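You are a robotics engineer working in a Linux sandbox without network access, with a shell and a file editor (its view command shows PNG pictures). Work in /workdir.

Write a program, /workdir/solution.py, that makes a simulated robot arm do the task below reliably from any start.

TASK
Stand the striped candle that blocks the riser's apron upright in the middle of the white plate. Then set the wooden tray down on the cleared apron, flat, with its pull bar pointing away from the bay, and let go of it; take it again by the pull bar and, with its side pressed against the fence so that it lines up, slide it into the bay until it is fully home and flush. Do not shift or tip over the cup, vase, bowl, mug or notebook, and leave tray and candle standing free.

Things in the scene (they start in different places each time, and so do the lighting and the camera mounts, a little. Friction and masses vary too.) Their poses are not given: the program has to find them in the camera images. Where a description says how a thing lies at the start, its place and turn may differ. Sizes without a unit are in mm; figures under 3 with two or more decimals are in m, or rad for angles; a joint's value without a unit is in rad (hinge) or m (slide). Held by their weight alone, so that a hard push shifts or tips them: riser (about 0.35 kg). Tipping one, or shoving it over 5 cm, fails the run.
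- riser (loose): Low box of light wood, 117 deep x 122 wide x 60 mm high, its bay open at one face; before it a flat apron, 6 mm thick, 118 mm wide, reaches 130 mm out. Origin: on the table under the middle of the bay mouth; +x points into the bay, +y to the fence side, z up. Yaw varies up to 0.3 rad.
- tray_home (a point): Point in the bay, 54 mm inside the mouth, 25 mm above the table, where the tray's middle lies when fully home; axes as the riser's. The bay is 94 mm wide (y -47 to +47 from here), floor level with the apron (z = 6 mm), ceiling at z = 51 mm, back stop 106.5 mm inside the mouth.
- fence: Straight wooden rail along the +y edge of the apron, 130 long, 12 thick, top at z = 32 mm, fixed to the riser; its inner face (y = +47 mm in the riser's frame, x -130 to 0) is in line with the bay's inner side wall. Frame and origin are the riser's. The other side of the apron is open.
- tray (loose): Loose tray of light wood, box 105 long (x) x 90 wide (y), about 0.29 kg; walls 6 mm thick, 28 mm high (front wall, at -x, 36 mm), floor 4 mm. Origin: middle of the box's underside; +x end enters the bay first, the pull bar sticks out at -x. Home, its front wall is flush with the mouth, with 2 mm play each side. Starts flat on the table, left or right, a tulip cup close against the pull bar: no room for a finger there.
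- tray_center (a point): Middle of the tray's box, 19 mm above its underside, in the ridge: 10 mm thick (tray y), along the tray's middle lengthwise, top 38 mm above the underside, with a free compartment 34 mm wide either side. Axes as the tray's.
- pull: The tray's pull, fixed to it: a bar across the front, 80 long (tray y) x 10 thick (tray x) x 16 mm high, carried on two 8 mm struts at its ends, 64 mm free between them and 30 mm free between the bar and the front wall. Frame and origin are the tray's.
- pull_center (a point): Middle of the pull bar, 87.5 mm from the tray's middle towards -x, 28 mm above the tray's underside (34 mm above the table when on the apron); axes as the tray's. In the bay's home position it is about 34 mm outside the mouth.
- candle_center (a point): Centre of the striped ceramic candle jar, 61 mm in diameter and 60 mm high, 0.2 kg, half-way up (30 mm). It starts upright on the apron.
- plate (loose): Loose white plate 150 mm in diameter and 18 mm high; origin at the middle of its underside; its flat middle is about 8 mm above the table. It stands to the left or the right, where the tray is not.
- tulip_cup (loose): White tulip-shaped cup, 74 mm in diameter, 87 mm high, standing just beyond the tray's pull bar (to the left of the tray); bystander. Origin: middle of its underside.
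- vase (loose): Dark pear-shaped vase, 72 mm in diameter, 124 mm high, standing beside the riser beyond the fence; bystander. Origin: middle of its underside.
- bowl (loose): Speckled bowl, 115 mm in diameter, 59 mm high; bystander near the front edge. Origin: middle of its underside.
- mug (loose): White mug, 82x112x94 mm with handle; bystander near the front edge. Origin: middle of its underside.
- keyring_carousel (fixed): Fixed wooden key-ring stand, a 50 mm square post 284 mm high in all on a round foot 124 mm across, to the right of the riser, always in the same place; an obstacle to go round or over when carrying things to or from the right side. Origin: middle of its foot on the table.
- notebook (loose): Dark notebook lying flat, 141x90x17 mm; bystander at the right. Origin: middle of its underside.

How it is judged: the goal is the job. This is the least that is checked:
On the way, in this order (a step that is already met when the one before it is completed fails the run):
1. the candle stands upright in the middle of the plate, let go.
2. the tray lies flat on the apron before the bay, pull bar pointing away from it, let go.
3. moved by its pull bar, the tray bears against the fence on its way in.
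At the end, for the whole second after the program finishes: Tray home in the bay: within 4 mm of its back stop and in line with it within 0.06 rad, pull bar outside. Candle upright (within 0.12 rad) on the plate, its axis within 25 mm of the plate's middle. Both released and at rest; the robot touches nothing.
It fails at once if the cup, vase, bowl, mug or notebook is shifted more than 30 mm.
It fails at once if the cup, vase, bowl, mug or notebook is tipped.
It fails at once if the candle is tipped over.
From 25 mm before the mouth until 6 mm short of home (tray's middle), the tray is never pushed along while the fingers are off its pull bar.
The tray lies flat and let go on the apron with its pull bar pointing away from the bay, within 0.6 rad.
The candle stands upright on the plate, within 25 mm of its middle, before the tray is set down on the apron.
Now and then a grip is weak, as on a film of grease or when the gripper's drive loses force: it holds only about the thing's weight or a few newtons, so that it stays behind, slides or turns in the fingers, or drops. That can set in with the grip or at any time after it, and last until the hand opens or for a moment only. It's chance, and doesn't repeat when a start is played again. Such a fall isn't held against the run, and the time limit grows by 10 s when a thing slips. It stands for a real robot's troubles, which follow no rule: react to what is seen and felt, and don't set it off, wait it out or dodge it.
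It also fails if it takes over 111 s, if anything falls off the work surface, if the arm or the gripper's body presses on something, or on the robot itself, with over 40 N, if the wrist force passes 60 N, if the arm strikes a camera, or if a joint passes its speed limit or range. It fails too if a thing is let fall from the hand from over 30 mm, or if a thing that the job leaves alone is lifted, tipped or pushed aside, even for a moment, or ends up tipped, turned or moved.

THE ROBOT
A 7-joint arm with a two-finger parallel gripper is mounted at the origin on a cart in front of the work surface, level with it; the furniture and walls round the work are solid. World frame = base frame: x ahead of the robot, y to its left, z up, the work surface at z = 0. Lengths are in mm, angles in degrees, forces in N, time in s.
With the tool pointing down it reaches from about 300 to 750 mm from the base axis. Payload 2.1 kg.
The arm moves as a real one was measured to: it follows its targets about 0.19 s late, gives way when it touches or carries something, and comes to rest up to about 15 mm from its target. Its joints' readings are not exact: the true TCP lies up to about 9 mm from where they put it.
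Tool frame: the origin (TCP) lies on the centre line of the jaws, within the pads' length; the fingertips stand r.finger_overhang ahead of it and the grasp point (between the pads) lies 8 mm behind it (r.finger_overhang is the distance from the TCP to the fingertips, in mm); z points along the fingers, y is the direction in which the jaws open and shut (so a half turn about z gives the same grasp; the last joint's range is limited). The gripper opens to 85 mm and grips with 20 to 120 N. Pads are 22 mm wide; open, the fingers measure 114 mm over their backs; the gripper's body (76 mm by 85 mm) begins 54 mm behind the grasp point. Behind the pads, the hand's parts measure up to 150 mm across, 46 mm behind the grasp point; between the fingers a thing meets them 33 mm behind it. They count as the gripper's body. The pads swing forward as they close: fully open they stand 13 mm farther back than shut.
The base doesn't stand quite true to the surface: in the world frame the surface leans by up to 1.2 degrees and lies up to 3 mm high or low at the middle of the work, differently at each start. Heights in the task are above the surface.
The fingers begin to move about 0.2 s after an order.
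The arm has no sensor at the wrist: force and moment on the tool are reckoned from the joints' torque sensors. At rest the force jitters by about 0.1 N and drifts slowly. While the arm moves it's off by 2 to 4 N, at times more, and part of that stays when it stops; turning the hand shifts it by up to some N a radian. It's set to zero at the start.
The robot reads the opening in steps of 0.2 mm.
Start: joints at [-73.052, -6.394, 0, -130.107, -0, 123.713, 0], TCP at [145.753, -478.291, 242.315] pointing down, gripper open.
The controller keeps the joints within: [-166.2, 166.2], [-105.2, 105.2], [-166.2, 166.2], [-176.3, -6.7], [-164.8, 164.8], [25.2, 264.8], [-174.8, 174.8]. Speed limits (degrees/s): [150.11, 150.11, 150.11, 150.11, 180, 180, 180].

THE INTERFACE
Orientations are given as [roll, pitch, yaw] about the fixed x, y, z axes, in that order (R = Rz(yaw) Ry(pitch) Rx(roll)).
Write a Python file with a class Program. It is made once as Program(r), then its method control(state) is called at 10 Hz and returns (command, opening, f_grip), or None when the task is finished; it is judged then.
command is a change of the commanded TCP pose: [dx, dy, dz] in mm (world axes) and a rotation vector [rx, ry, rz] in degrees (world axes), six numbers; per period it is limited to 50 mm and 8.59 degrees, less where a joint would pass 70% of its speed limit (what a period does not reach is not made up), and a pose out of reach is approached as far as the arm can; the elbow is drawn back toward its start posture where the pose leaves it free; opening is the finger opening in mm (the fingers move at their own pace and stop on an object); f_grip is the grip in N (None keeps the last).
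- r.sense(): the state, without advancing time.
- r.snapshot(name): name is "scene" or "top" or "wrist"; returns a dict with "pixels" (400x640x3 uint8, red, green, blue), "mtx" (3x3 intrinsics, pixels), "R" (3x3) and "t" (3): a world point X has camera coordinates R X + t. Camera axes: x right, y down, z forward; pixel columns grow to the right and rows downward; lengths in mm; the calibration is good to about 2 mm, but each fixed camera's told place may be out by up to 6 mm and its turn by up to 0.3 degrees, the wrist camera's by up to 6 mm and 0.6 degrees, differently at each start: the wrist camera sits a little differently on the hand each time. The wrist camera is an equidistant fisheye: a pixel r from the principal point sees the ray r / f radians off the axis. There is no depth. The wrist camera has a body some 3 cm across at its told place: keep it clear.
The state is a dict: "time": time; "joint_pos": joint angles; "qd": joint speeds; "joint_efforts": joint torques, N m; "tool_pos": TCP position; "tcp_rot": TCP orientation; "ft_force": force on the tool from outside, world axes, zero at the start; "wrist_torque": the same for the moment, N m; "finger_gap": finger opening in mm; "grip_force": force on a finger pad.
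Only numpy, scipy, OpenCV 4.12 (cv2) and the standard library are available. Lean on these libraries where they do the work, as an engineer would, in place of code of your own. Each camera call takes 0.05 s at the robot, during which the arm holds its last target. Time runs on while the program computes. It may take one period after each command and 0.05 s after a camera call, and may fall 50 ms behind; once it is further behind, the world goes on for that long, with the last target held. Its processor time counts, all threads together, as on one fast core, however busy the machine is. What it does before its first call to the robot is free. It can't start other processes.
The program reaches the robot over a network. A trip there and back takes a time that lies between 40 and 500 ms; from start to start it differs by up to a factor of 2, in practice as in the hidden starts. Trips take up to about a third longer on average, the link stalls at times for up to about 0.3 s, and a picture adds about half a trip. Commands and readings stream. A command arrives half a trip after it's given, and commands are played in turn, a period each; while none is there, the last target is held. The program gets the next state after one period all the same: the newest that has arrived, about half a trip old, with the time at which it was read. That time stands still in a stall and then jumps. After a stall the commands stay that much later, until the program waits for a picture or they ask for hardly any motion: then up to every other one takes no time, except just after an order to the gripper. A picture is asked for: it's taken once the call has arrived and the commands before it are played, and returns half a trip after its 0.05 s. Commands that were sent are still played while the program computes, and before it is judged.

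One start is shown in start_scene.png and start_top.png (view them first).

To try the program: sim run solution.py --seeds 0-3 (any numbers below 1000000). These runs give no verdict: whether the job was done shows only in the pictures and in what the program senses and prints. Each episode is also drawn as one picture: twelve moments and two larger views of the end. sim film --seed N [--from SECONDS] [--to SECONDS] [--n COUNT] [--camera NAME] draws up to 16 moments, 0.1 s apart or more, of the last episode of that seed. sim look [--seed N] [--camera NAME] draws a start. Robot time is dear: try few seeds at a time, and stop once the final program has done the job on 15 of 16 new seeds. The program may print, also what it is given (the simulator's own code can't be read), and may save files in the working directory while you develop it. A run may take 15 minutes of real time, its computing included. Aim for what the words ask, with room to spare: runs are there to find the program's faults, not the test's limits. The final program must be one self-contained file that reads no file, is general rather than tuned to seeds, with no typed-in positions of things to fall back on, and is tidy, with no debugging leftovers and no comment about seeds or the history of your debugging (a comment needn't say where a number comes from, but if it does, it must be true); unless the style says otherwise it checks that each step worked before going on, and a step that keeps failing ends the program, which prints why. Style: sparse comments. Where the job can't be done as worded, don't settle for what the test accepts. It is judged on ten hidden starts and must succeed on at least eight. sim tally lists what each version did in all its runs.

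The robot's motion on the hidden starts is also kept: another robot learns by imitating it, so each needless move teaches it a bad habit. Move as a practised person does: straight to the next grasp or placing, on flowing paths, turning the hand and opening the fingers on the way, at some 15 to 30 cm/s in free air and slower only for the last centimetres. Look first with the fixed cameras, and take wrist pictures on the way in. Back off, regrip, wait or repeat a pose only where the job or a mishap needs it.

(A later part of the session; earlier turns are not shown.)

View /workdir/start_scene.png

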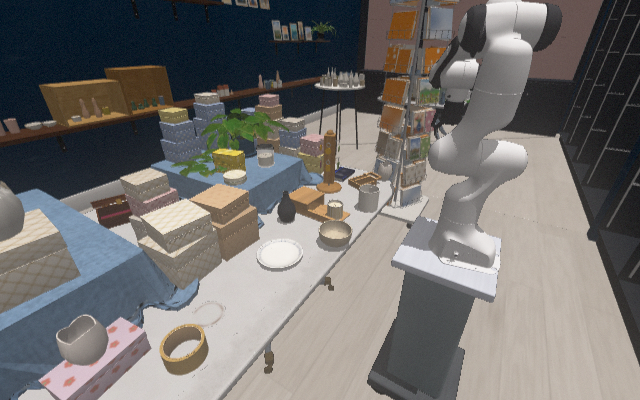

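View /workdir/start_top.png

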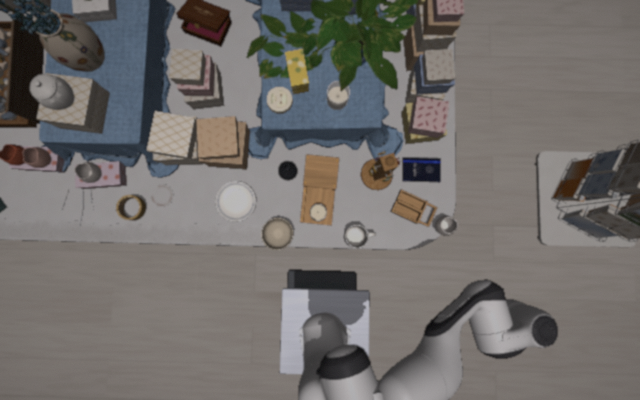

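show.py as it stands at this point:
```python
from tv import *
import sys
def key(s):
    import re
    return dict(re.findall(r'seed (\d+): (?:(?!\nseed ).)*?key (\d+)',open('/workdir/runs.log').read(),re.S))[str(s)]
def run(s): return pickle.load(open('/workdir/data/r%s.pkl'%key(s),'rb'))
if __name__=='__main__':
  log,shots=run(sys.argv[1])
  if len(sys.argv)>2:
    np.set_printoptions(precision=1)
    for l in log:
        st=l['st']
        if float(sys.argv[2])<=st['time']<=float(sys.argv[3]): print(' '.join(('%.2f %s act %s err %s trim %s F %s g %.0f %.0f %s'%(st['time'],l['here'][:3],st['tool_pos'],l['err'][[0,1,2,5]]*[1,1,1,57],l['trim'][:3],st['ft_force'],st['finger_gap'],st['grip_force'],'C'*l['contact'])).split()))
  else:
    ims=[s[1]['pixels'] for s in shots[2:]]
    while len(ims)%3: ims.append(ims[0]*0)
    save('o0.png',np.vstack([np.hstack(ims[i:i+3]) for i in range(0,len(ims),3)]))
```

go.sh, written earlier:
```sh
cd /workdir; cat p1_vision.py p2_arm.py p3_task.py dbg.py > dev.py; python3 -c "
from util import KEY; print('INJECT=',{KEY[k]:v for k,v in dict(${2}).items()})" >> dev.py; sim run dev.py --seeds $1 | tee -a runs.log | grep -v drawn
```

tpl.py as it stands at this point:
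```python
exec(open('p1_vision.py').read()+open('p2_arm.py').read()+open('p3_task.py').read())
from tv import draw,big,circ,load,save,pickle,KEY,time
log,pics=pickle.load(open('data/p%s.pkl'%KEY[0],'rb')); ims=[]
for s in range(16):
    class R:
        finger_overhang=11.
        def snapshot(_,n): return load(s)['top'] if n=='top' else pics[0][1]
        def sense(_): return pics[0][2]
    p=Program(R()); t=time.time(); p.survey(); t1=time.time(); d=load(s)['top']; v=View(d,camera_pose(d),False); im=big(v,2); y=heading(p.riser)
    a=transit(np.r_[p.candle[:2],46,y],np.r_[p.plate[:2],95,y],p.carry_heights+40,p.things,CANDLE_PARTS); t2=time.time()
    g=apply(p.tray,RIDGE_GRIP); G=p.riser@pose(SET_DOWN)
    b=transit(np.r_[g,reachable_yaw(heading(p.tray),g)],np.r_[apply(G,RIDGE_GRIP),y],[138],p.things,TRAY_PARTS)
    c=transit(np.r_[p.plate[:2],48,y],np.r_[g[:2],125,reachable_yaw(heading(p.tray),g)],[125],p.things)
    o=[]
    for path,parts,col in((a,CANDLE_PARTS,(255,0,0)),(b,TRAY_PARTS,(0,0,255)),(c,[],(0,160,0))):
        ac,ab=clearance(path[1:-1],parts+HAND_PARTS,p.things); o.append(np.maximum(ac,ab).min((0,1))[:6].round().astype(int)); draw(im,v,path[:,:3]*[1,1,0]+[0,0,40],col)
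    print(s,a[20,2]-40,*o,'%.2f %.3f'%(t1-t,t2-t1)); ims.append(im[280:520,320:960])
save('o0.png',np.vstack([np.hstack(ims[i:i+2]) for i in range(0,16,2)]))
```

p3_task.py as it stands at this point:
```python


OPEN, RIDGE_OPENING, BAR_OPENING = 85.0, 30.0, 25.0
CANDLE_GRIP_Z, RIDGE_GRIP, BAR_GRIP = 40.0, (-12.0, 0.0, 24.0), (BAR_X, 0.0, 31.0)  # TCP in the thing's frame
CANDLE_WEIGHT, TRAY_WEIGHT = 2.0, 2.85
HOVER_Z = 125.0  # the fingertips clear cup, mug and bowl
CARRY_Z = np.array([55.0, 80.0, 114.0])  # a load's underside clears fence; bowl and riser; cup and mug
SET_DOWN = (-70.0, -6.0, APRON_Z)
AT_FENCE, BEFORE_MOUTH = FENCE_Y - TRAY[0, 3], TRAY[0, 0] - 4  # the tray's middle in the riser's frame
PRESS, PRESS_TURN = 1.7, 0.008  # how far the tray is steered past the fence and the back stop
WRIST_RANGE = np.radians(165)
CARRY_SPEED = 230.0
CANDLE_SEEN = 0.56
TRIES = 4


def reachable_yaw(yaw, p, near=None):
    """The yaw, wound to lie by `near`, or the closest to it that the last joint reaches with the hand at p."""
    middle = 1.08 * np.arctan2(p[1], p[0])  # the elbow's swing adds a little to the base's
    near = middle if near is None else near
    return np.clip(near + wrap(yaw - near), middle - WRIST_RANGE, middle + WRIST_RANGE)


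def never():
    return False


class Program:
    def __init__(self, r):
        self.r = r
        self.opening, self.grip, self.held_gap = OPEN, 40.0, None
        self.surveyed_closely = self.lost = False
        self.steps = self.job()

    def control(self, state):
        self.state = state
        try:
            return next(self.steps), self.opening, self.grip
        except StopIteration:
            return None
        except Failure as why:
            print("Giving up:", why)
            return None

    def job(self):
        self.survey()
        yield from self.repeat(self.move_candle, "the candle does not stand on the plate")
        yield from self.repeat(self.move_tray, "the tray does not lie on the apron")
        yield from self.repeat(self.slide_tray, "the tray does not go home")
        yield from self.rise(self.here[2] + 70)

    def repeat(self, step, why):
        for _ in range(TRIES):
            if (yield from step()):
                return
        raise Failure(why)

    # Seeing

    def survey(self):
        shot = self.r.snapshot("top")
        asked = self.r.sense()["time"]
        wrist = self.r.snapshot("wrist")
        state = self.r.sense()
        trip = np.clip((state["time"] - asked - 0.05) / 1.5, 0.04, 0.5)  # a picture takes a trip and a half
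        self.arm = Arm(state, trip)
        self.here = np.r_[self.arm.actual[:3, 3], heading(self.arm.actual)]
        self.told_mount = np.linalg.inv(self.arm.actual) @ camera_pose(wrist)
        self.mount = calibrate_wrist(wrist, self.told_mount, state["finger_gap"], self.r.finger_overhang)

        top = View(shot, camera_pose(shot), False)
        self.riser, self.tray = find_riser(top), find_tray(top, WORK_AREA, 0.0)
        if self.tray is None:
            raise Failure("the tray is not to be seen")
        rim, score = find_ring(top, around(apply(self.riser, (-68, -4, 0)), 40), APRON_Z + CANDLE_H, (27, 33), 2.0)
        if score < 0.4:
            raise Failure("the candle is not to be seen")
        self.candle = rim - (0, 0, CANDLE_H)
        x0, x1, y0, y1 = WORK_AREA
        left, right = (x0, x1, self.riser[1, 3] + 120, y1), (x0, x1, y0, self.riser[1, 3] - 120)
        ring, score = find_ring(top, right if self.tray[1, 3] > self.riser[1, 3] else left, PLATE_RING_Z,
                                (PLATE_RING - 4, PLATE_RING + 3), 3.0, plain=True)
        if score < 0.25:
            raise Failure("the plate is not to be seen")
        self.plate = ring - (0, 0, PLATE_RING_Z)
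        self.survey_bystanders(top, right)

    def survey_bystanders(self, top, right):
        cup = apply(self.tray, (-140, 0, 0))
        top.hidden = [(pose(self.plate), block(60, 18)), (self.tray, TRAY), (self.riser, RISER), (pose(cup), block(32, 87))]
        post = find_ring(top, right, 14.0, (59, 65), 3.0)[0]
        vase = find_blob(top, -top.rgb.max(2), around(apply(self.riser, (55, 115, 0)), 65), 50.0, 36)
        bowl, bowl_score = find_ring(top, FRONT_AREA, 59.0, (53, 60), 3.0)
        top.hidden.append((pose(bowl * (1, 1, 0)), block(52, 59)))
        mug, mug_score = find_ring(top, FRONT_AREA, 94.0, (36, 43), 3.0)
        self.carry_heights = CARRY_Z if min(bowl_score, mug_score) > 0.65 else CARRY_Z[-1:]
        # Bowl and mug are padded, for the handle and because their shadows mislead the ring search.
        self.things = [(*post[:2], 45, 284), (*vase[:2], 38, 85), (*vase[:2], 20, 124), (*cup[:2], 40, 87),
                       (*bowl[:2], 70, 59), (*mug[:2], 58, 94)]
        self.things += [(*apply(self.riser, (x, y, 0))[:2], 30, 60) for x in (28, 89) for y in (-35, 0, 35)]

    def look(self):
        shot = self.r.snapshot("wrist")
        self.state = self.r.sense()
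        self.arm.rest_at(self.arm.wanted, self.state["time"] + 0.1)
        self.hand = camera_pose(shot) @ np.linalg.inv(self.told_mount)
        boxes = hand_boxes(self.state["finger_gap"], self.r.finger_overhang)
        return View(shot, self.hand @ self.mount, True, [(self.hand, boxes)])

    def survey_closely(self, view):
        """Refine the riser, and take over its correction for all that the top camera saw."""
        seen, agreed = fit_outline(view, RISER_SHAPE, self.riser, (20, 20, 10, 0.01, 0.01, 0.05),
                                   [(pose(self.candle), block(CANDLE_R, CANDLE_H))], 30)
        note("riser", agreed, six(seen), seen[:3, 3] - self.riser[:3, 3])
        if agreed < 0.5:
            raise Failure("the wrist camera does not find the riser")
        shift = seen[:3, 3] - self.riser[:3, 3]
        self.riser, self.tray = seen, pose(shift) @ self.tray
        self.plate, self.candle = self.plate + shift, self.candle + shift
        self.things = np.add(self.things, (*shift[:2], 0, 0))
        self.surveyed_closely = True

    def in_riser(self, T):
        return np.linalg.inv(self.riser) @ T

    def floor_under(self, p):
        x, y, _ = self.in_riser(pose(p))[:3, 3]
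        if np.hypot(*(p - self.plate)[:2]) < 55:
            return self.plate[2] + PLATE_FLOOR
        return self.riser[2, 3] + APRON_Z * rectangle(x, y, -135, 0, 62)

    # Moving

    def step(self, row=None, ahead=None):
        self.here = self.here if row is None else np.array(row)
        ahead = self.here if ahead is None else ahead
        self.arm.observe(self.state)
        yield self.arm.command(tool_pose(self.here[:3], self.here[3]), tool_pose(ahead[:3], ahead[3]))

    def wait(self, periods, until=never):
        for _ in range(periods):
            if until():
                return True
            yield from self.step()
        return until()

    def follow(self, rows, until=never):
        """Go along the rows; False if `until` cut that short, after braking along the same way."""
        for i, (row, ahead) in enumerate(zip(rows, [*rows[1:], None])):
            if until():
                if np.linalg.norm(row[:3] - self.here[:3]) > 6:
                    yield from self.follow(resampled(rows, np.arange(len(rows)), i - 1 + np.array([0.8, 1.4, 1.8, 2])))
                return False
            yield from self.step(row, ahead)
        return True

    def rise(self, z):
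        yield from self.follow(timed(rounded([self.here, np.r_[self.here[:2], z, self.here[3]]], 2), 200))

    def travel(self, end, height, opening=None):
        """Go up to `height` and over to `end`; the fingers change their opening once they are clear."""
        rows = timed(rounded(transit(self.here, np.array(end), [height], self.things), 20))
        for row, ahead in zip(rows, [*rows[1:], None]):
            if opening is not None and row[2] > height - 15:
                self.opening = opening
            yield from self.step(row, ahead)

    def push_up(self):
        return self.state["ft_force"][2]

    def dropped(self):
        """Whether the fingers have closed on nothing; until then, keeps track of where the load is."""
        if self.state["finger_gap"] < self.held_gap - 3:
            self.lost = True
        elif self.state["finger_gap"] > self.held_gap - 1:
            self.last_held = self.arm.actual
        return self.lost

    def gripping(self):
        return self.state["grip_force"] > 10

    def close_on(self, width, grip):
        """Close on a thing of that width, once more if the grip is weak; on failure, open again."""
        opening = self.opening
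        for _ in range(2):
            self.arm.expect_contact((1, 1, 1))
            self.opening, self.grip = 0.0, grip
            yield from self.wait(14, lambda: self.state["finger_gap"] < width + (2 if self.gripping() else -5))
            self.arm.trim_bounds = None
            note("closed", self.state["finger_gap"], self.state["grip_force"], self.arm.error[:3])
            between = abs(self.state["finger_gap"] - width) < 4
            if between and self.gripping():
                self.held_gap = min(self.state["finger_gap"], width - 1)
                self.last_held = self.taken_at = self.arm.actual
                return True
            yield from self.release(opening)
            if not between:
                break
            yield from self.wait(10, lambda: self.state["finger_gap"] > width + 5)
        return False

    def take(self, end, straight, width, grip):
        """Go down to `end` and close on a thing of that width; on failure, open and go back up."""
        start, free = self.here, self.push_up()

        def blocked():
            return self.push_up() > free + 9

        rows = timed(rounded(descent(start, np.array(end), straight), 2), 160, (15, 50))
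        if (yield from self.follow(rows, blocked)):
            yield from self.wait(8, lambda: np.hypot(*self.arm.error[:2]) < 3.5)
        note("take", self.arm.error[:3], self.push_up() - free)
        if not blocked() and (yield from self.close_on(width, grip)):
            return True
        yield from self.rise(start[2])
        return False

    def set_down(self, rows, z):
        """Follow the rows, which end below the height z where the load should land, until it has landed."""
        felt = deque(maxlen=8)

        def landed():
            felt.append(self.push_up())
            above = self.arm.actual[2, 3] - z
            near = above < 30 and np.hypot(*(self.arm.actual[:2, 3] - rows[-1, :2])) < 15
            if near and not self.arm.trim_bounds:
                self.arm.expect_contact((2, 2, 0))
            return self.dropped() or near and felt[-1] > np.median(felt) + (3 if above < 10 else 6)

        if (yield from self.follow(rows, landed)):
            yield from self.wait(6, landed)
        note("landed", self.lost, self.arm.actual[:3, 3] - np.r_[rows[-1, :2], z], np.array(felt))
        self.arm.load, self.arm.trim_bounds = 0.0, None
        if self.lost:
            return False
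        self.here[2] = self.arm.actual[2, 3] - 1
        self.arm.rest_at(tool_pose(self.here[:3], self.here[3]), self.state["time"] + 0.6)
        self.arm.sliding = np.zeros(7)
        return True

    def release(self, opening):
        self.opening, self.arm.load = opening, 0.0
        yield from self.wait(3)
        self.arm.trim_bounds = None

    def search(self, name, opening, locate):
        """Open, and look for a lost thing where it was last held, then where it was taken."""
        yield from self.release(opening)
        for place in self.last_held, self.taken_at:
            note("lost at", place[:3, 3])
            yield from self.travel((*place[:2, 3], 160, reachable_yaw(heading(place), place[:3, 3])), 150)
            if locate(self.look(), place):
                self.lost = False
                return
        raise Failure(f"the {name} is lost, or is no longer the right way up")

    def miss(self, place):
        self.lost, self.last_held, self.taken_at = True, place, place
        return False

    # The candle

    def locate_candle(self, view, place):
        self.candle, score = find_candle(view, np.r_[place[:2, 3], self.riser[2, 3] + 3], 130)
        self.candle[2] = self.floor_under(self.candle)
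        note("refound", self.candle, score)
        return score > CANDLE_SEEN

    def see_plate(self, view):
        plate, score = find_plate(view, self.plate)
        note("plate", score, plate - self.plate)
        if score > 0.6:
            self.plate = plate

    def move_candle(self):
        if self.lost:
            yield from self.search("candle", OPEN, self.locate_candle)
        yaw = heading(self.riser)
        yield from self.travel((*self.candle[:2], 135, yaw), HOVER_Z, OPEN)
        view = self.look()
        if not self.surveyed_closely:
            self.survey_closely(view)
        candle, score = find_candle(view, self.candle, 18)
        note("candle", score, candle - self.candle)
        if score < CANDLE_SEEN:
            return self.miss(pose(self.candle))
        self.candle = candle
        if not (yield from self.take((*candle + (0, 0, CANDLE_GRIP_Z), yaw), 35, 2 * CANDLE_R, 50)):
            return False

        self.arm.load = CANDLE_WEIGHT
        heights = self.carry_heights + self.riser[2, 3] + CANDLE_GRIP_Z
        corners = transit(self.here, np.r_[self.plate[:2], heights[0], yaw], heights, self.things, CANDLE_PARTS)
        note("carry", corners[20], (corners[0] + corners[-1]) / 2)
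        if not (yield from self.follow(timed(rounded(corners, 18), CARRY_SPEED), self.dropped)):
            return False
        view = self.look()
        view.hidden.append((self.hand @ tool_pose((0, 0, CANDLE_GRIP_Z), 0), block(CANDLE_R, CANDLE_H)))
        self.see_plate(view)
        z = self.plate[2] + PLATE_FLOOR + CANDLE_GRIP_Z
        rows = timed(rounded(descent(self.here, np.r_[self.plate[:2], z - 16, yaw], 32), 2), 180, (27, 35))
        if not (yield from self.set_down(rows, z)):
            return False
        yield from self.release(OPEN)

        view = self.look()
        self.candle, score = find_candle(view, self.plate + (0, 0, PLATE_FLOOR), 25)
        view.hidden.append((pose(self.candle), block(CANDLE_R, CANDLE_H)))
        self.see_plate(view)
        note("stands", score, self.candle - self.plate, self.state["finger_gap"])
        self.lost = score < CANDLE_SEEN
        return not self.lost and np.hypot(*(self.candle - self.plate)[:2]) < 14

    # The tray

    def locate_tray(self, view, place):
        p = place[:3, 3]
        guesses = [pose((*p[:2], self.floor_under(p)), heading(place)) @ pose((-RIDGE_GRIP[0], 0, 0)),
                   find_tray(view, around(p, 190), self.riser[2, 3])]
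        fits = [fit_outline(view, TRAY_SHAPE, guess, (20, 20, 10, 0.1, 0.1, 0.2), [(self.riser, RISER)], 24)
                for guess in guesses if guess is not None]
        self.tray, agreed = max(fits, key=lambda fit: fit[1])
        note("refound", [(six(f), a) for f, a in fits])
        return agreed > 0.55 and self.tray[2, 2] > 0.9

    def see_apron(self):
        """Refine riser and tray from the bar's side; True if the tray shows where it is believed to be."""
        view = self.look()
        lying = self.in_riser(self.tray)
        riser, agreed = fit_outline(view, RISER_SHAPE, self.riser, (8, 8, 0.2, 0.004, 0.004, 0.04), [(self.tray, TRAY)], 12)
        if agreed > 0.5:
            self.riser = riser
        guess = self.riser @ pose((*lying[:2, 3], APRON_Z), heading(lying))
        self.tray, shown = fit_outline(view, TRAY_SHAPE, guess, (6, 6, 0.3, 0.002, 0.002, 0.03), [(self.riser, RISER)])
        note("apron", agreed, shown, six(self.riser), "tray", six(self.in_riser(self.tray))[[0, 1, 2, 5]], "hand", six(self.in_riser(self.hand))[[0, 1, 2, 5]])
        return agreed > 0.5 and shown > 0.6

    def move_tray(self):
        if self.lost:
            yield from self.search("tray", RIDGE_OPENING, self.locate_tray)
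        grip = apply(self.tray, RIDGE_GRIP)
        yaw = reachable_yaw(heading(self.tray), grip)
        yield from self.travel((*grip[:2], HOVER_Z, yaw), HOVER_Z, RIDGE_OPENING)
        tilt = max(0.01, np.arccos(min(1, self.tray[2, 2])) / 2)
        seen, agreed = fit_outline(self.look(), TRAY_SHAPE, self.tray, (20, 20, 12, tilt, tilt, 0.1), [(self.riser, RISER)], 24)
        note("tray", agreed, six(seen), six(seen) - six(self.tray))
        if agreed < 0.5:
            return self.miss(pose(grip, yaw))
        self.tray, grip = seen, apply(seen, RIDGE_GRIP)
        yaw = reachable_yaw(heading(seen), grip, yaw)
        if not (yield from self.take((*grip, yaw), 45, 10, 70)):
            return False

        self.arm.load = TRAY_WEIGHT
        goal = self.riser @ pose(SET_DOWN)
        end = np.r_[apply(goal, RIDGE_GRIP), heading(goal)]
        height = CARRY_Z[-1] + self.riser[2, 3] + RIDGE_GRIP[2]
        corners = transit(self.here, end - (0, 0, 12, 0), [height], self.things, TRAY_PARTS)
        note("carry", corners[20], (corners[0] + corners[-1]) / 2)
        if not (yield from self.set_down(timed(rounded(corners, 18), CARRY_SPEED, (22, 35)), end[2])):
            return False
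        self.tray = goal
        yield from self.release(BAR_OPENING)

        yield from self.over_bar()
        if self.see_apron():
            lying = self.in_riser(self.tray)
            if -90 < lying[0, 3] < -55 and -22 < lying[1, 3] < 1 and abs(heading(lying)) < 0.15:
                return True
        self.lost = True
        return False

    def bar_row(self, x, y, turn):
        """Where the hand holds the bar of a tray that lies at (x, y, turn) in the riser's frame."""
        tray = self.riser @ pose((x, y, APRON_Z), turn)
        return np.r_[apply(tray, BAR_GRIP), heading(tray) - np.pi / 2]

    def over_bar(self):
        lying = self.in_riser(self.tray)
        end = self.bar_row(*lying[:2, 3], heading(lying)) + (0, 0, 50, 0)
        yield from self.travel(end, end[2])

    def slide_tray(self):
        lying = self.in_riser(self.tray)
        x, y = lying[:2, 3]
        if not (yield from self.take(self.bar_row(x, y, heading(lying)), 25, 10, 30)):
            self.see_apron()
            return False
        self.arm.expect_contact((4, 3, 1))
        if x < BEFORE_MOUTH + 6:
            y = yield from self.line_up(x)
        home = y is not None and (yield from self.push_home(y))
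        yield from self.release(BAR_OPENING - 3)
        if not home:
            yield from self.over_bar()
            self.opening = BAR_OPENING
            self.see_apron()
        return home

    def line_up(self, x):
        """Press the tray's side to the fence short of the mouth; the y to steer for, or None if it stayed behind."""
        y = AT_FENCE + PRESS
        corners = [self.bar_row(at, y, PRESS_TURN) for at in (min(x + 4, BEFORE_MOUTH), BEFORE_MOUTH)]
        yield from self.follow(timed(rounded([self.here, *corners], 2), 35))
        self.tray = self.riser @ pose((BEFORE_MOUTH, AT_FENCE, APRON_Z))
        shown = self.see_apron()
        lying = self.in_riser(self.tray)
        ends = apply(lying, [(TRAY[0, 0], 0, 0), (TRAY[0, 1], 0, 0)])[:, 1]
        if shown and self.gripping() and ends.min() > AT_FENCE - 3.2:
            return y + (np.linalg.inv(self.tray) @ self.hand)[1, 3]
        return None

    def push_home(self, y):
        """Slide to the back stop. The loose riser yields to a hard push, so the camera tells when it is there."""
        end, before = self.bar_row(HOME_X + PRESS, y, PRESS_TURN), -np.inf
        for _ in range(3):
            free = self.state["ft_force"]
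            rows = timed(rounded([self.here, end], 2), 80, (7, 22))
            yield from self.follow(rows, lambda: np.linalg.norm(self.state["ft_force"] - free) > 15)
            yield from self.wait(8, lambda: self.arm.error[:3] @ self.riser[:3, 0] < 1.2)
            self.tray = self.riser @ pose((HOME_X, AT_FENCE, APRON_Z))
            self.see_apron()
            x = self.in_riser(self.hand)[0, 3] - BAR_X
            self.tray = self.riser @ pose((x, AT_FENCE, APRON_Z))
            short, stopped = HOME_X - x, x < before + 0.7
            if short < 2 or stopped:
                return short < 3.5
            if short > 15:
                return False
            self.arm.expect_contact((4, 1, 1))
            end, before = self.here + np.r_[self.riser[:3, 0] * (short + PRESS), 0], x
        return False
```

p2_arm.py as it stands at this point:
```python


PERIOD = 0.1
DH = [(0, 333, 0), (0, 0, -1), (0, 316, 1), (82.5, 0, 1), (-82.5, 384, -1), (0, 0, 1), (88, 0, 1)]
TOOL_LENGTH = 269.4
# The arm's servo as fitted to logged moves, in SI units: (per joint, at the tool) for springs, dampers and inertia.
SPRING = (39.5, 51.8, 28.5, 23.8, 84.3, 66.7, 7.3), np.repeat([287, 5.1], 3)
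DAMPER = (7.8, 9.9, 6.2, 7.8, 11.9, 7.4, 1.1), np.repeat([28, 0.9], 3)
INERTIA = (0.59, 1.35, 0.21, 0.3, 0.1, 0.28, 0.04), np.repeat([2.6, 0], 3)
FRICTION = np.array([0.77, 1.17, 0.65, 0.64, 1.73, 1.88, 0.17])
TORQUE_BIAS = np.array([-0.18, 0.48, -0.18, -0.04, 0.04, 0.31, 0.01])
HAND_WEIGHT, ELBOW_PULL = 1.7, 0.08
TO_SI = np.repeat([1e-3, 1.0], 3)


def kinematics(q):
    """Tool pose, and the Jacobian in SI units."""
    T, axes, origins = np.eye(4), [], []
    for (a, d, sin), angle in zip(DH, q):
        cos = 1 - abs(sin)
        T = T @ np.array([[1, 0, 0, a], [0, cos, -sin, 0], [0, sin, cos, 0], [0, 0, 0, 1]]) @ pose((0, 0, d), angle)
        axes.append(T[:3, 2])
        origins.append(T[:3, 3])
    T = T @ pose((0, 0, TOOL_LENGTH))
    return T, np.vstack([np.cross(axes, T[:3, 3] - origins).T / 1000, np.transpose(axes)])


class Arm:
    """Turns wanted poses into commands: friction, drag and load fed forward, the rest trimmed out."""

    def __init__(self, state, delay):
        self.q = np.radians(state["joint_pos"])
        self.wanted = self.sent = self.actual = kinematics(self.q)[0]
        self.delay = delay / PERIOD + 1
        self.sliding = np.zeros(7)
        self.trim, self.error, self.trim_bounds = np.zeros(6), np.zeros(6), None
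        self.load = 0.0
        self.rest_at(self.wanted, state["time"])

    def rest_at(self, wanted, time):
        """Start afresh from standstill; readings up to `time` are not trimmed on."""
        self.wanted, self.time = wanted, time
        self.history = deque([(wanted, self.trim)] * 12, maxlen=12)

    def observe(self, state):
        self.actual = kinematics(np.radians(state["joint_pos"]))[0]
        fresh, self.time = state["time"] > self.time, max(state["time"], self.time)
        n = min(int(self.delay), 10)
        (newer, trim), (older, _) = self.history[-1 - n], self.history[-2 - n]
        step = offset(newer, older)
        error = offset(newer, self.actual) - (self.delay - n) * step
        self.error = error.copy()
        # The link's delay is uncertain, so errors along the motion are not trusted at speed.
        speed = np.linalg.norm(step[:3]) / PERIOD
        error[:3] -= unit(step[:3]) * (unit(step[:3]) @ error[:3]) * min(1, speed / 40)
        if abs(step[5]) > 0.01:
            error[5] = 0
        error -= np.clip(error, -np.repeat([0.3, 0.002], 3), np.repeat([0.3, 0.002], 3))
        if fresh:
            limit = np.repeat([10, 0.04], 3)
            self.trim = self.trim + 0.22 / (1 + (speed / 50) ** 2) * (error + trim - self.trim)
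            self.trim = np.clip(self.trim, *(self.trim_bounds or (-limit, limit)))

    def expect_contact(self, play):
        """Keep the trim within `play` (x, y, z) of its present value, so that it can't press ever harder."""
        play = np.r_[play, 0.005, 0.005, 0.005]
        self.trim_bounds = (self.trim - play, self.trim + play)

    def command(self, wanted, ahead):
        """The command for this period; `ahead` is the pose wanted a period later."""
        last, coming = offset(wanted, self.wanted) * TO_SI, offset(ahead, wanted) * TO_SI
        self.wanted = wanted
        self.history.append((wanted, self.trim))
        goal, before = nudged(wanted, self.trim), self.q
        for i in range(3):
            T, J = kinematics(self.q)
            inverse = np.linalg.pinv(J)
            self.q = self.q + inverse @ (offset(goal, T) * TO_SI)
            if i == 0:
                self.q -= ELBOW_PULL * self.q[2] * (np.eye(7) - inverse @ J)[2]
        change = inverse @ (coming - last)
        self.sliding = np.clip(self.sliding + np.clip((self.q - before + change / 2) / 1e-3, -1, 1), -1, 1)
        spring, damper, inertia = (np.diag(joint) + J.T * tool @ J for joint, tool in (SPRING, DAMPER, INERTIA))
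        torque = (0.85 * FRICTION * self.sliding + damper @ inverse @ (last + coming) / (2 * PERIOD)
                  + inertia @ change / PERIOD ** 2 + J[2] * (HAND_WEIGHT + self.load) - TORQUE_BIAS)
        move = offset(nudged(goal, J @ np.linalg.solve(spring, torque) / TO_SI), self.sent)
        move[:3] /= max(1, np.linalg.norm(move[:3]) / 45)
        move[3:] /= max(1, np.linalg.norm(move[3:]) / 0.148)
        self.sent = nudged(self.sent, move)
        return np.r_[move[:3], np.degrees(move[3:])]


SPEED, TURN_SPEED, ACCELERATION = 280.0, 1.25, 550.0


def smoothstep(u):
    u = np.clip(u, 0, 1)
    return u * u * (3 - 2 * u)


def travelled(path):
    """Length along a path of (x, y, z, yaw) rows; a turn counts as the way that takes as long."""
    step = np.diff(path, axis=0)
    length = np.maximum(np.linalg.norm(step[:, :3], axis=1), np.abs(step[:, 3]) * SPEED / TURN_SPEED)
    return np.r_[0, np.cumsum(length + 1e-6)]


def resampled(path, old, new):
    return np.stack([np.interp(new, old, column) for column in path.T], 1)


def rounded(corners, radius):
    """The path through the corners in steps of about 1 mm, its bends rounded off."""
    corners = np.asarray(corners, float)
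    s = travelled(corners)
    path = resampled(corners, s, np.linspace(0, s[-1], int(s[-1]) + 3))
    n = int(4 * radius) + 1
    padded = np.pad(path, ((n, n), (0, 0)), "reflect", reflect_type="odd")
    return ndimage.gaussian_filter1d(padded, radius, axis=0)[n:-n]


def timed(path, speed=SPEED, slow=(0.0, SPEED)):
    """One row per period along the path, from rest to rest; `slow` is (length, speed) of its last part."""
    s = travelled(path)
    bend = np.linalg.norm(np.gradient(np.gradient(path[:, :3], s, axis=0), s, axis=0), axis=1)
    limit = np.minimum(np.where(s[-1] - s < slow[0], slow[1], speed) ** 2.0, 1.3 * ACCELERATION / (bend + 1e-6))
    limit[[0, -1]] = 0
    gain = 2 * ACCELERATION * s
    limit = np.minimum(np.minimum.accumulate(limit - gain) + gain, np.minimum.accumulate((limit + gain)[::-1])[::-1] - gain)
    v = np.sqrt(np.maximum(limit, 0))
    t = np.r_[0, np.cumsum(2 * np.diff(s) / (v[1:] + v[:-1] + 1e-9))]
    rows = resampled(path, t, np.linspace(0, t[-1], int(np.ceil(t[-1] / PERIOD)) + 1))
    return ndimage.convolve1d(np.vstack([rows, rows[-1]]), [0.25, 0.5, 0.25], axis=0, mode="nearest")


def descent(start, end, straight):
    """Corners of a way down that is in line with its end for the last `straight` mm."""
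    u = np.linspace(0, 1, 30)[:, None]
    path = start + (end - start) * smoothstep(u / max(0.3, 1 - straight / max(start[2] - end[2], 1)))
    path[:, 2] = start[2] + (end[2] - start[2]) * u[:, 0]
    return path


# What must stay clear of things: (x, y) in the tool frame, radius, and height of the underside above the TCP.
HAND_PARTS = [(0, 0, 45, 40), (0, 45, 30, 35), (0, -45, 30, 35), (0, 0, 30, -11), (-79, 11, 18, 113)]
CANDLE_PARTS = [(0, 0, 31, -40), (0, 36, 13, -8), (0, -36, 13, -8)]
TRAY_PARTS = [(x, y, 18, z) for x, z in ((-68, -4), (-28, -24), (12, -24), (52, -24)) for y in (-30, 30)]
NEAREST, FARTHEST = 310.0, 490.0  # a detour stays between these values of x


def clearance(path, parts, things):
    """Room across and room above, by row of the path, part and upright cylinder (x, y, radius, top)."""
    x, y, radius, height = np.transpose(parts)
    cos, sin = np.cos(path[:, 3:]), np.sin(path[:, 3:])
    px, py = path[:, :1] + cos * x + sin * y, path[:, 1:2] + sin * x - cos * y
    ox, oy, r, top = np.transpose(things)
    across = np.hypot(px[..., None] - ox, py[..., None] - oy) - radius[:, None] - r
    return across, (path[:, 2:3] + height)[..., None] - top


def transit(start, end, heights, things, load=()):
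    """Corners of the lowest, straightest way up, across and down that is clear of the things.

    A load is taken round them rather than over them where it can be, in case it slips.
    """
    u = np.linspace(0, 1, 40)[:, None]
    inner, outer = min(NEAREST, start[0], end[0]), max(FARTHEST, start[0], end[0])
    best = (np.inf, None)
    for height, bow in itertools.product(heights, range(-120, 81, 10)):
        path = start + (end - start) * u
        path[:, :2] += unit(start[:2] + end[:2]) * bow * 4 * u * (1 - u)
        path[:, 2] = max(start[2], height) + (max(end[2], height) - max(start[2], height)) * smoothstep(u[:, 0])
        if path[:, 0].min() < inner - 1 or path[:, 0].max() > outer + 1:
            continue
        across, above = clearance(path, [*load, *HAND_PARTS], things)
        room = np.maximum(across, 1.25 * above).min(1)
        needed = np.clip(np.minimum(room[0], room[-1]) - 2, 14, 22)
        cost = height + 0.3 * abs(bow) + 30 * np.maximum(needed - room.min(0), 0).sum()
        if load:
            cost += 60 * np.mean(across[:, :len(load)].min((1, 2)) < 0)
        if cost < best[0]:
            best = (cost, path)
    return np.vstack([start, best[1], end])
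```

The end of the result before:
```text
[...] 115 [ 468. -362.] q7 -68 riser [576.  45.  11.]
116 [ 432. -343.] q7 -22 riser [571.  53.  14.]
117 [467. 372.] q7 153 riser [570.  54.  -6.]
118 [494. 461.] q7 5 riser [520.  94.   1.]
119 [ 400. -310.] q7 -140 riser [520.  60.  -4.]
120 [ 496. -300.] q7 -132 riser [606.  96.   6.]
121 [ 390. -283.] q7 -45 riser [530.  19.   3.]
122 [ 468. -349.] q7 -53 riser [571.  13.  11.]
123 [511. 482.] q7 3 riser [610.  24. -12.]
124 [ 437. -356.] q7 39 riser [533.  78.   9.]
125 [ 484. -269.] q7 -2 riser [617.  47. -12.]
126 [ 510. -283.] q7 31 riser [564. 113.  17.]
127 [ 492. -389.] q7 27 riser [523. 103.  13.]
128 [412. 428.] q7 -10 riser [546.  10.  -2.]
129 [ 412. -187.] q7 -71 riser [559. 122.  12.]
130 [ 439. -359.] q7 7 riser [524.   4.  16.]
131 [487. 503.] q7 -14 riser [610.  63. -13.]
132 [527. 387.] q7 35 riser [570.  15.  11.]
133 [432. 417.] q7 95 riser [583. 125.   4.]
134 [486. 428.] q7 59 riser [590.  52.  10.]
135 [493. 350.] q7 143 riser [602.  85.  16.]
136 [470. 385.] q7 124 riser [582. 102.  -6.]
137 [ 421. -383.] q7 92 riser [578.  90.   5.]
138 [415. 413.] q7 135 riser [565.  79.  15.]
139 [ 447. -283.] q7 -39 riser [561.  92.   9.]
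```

```bash
cd /workdir; python3 - <<'E'
s=open('p3_task.py').read()
s=s.replace('''(self.riser, RISER), (pose(cup), block(32, 87))]''','''(self.riser, RISER),
                      (pose(cup), block(32, 87))]''')
s=s.replace('''0.004, 0.004, 0.04), [(self.tray, TRAY)], 12)''','''0.004, 0.004, 0.04),
                                    [(self.tray, TRAY)], 12)''')
s=s.replace('''tilt, tilt, 0.1), [(self.riser, RISER)], 24)''','''tilt, tilt, 0.1),
                                   [(self.riser, RISER)], 24)''')
open('p3_task.py','w').write(s)
s=open('p2_arm.py').read()
s=s.replace('''    limit = np.minimum(np.minimum.accumulate(limit - gain) + gain, np.minimum.accumulate((limit + gain)[::-1])[::-1] - gain)
    v = np.sqrt(np.maximum(limit, 0))''','''    speeding_up = np.minimum.accumulate(limit - gain) + gain
    braking = np.minimum.accumulate((limit + gain)[::-1])[::-1] - gain
    v = np.sqrt(np.maximum(np.minimum(speeding_up, braking), 0))''')
open('p2_arm.py','w').write(s)
E
bash go.sh 107,113,123,125,129,132 "{}" | grep -v -e carry -e closed -e printed; sim tally | tail -2; python3 -c "
from show import *
ims=[]
for s in (107,113,123,125,129,132):
    log,shots=run(s); print(s,np.abs([l['st']['joint_pos'][6] for l in log]).max())
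    ims.append(np.hstack([shots[i][1]['pixels'] for i in (5,6,7)]))
save('o0.png',np.vstack(ims))"
```

View /workdir/o0.png

```text
seed 107: ran (34.13 s, 0.42 s of it while the program computed)
  peaks (forces smoothed over 0.04 s; joint_speed as a share of its limit): {'wrist_N': 11.61, 'joint_speed': 0.48}
    3.9 riser 1.0 [509.58 -45.11  -1.59  -0.03   0.08   8.7 ] [-0.18 -0.18 -1.59]
    3.9 candle 0.79 [ 0.  -2.5  0. ]
    5.2 take [ -0.86   0.33 -10.33] 0.56
    9.4 plate 0.97 [ 2.6 -5.3  4. ]
    10.6 landed False [-0.71  2.21  1.12] [-0.91 -0.62 -1.31 -1.98 -1.39 -1.44 -1.62 14.92]
    11.3 plate 0.96 [0.  1.3 0. ]
    11.3 stands 0.89 [-0.7  0.5  8. ] 85.08
    15.9 tray 0.94 [ 411.6   451.93   -4.54    0.     -0.2  -114.52] [ 6.51  3.88 -2.94  0.   -0.2   0.49]
    17.8 take [0.89 2.9  0.35] 0.29
    22.9 landed False [-0.37  3.71  4.07] [-0.77 -2.24 -2.27 -3.42 -2.52 -2.44 -1.86  8.57]
    25.9 apron 0.97 0.6 [509.73 -41.26  -1.67  -0.03   0.23   8.9 ] tray [-66.15  -5.81   6.    -0.2 ] hand [-159.37   -9.38   85.63  -90.38]
    26.9 take [ 1.45 -1.07  1.91] 1.17
    28.6 apron 1.0 0.89 [509.74 -40.31  -1.66  -0.04   0.2    8.75] tray [-56.39   0.04   6.     0.38] hand [-144.46   -0.53   37.01  -89.24]
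    30.9 apron 0.89 0.0 [511.32 -40.41  -1.85  -0.12   0.33   9.34] tray [54.  2.  6.  0.] hand [-34.75   1.87  36.47 -90.14]
    key 56153 delay 2.33 mount [-1.15  1.59 -2.52]
seed 113: ran (34.76 s, 0.4 s of it while the program computed)
  peaks (forces smoothed over 0.04 s; joint_speed as a share of its limit): {'wrist_N': 10.07, 'joint_speed': 0.45}
    4.5 riser 1.0 [568.4   18.36  -1.61  -0.03   0.02   3.95] [-3.07 -7.3  -1.61]
    4.5 candle 0.9 [5. 0. 0.]
    5.9 take [0.93 0.3  0.14] -0.07
    10.0 plate 0.99 [1.4 4.  9.4]
    11.6 landed False [-0.18 -0.42 -5.75] [-1.15 -0.96 -0.96 -1.34 -1.25  0.15  1.78  3.52]
    12.4 plate 0.99 [-0.7 -0.6 -2.6]
    12.4 stands 0.84 [-2.9 -0.8 10.6] 85.08
    17.0 tray 0.88 [ 430.47 -348.15   -2.41    0.15   -0.3   131.78] [-7.11 -3.96 -0.8   0.15 -0.3  -0.01]
    18.4 take [ 2.27 -0.7   3.56] -1.12
    23.2 landed False [-1.65 -2.01  3.43] [-0.51 -1.32 -2.02 -2.63 -2.97 -2.71 -2.91  2.32]
    26.2 apron 0.81 0.91 [568.76  18.23  -1.58  -0.05  -0.06   4.12] tray [-70.25  -8.36   5.98  -0.22] hand [-159.28   -6.35   85.84  -90.78]
    27.2 take [2.08 1.57 0.56] 0.59
    29.1 apron 0.97 0.94 [567.85  19.57  -1.58  -0.05  -0.06   3.86] tray [-55.17   0.69   6.     0.01] hand [-143.12    2.04   37.22  -89.2 ]
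    31.5 apron 0.85 0.0 [569.08  19.7   -1.47  -0.02  -0.14   3.94] tray [54.  2.  6. -0.] hand [-33.8    2.91  36.51 -89.63]
    key 30945 delay 3.22 mount [4.92 0.62 0.13]
seed 123: ran (33.22 s, 0.45 s of it while the program computed)
  peaks (forces smoothed over 0.04 s; joint_speed as a share of its limit): {'wrist_N': 8.89, 'joint_speed': 0.41}
    4.2 riser 1.0 [590.28  -0.64  -0.2   -0.01   0.08 -10.6 ] [ -0.08 -12.66  -0.2 ]
    4.2 candle 0.95 [-1.8 -0.7  0. ]
    5.6 take [ 1.25 -0.5   1.83] 0.88
    9.1 plate 0.99 [ 2.  10.   1.4]
    10.5 landed False [-0.03  1.93 -3.13] [-1.32 -2.02 -3.2  -2.28 -2.2  -1.56  0.08  3.79]
    11.1 plate 0.98 [0.7 1.3 0. ]
    11.1 stands 0.78 [-1.8  0.1  8. ] 84.87
    15.7 tray 0.98 [486.71 456.37   3.72   0.03  -0.13  40.67] [ 4.6  -1.31  3.92  0.03 -0.13 -0.38]
    17.0 take [1.9  0.51 2.53] 0.72
    21.7 landed False [-2.26  1.15  0.85] [-3.5  -4.53 -4.71 -4.54 -4.15 -4.05 -3.6  -0.96]
    24.7 apron 1.0 0.98 [589.1    0.31  -0.14  -0.01  -0.02 -10.76] tray [-68.58  -5.38   5.97   0.31] hand [-157.33   -5.87   85.64  -89.87]
    25.7 take [ 1.46 -0.16 -5.38] 1.38
    27.7 apron 1.0 0.92 [590.73   2.26  -0.11  -0.03  -0.09 -10.9 ] tray [-58.7    1.24   5.99   0.34] hand [-146.6     0.65   37.47  -89.58]
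    30.1 apron 0.86 0.0 [592.53   2.06  -0.28  -0.07   0.01 -10.71] tray [54.  2.  6.  0.] hand [-35.29   1.3   36.14 -89.7 ]
    key 35640 delay 2.67 mount [-0.55 -0.78  1.72]
seed 125: ran (31.07 s, 0.53 s of it while the program computed)
  peaks (forces smoothed over 0.04 s; joint_speed as a share of its limit): {'wrist_N': 9.07, 'joint_speed': 0.4}
    4.6 riser 1.0 [596.47  42.84  -3.64  -0.02  -0.08 -11.  ] [10.21 -5.13 -3.64]
    4.6 candle 0.87 [-1.1  2.5  0. ]
    5.9 take [ 1.24  0.14 -2.63] 0.5
    8.7 plate 0.94 [3.3 4.7 5.4]
    10.1 landed False [-1.02 -0.44 -3.53] [-1.62 -3.18 -2.57 -1.39 -1.   -1.49 -0.71  2.07]
    10.8 plate 0.97 [-0.7  0.7  0. ]
    10.8 stands 0.87 [-4.3 -0.7  8. ] 84.87
    14.2 tray 0.97 [ 461.4  -278.4    -4.75   -0.11   -0.47  -25.99] [-6.61 -0.57 -1.12 -0.1  -0.47  0.36]
    15.6 take [1.88 0.33 1.32] -0.16
    19.7 landed False [-2.05 -1.62 10.68] [-2.17 -2.15 -2.19 -2.64 -3.69 -3.82 -3.96  7.41]
    22.7 apron 0.8 0.86 [594.28  42.27  -3.59  -0.05  -0.19 -10.99] tray [-68.02  -6.84   5.97  -0.15] hand [-156.87   -5.48   85.76  -90.49]
    23.7 take [ 2.25 -1.59 -0.42] 1.42
    25.5 apron 0.93 0.94 [594.41  44.32  -3.59  -0.05  -0.19 -11.18] tray [-56.67   1.42   6.     0.21] hand [-145.05    1.5    37.35  -89.3 ]
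    27.9 apron 0.8 0.0 [594.81  42.57  -3.52  -0.02  -0.25 -11.32] tray [54.  2.  6.  0.] hand [-33.77   2.28  37.74 -89.54]
    key 48591 delay 3.06 mount [0.52 2.18 0.26]
seed 129: ran (30.17 s, 0.34 s of it while the program computed)
  peaks (forces smoothed over 0.04 s; joint_speed as a share of its limit): {'wrist_N': 9.78, 'joint_speed': 0.4}
    4.2 riser 1.0 [565.01  98.03  -0.09  -0.07  -0.2   13.71] [ 8.76 -4.23 -0.09]
    4.2 candle 0.84 [-0.7  2.5  0. ]
    5.5 take [ 1.29  0.02 -0.76] 0.51
    8.5 plate 0.96 [ 9.3 -1.3  5.4]
    9.7 landed False [-2.57  0.28  2.64] [-0.89 -0.65 -1.65 -1.44 -2.46 -1.76 -1.81 20.4 ]
    10.3 plate 0.95 [-1.3  0.   0. ]
    10.3 stands 0.86 [-3.  -1.4  8. ] 84.87
    13.8 tray 0.9 [ 419.18 -214.23   -3.76   -0.11   -0.46   48.07] [-7.    0.86 -3.66 -0.11 -0.46  0.43]
    15.2 take [ 1.33 -1.98  2.25] 0.26
    19.2 landed False [-2.13 -1.78  3.64] [-1.77 -1.17 -3.32 -3.42 -3.   -2.61 -2.98  0.48]
    22.1 apron 0.76 0.95 [563.11  97.07  -0.03  -0.1   -0.31  13.75] tray [-68.8   -7.39   5.96   0.03] hand [-156.88   -6.87   85.95  -90.67]
    23.1 take [1.54 1.3  1.75] 1.24
    24.7 apron 0.9 0.74 [562.13  98.8   -0.03  -0.11  -0.32  13.52] tray [-55.98   1.83   5.99   0.22] hand [-143.7     2.96   37.05  -89.  ]
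    27.1 apron 0.84 0.0 [562.89  96.57   0.06  -0.12  -0.38  13.53] tray [54.  2.  6.  0.] hand [-34.11   6.95  37.66 -89.34]
    key 23259 delay 2.44 mount [-2.33 -2.25 -2.67]
seed 132: ran (32.01 s, 0.38 s of it while the program computed)
  peaks (forces smoothed over 0.04 s; joint_speed as a share of its limit): {'wrist_N': 20.35, 'joint_speed': 0.39}
    4.0 riser 1.0 [553.35 -21.66   0.54  -0.01  -0.19  13.18] [-1.58 -1.81  0.54]
    4.0 candle 0.95 [-2.5  1.4  0. ]
    5.4 take [ 0.84 -0.6   1.06] 0.3
    8.5 plate 1.0 [-6. -4.  4.]
    9.8 landed False [-0.47  1.08 -1.27] [-1.15 -1.71 -2.28 -1.87 -0.92 -1.33 -1.58  4.81]
    10.4 plate 0.98 [0.  0.7 0. ]
    10.4 stands 0.84 [ 0.7 -0.7  8. ] 84.87
    14.3 tray 0.99 [504.18 351.07  -1.97  -0.14  -0.97   2.01] [ 4.93  0.38 -2.52 -0.14 -0.97 -0.67]
    15.7 take [3.26 0.1  1.02] 0.54
    20.2 landed False [-1.25  1.75  1.19] [-1.45 -2.07 -3.45 -3.13 -3.37 -2.56 -2.71  2.94]
    23.2 apron 0.99 0.87 [551.86 -20.7    0.62  -0.05  -0.35  13.13] tray [-68.92  -6.77   5.97  -0.06] hand [-155.97   -5.65   85.88  -89.89]
    24.3 take [1.29 0.02 0.36] 0.57
    26.0 apron 0.99 0.89 [551.74 -19.12   0.64  -0.07  -0.4   13.17] tray [-55.9    1.79   5.99   0.2 ] hand [-143.86    0.6    37.1   -89.42]
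    28.9 apron 0.92 0.0 [552.66 -18.14   0.52  -0.22  -0.31  13.28] tray [54.  2.  6. -0.] hand [-33.29   1.11  36.92 -89.58]
    key 7925 delay 2.72 mount [0.6  2.21 1.67]
6 run
version 9, dev.py: 6 runs, on seeds 107,113,123,125,129,132; peak wrist force 20 N, highest fall 0 mm, largest shift of a thing to be left alone 0 mm
The program as it stands hasn't run.
107 168.99940605756123
113 167.62596319869195
123 103.67719907641364
125 110.2292316061804
129 86.65584898043167
132 73.73467074627199
```

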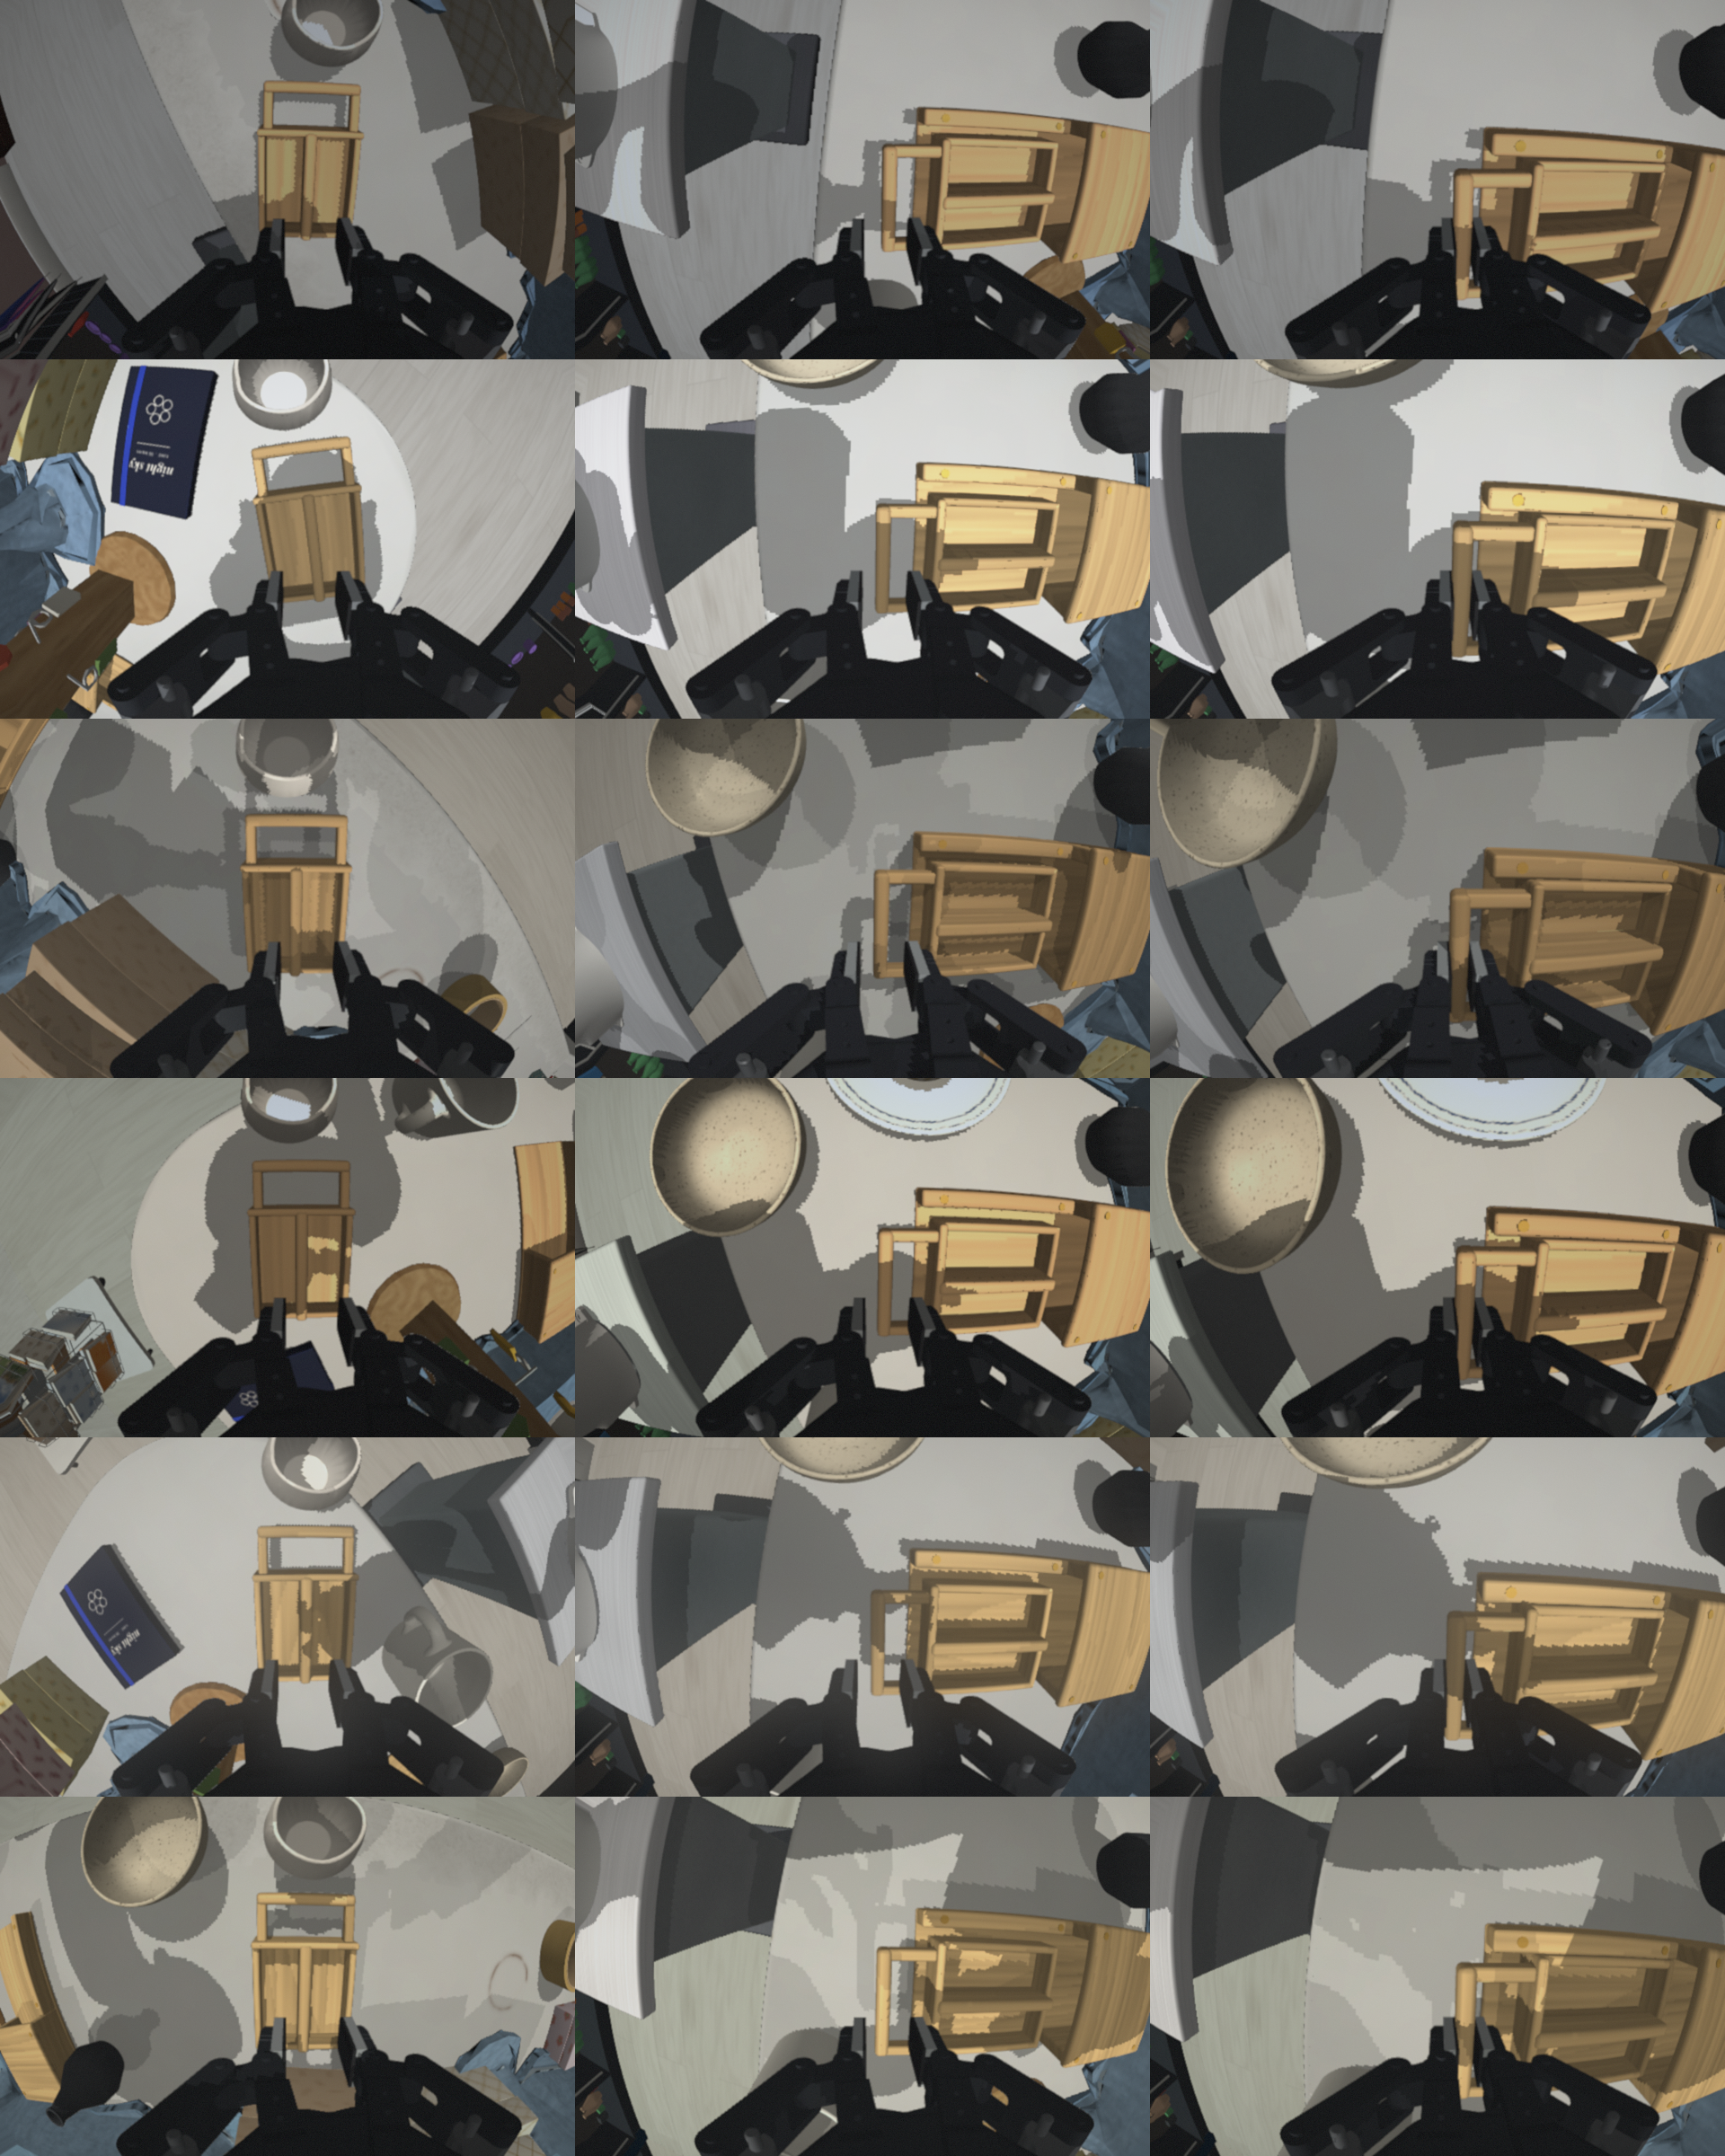

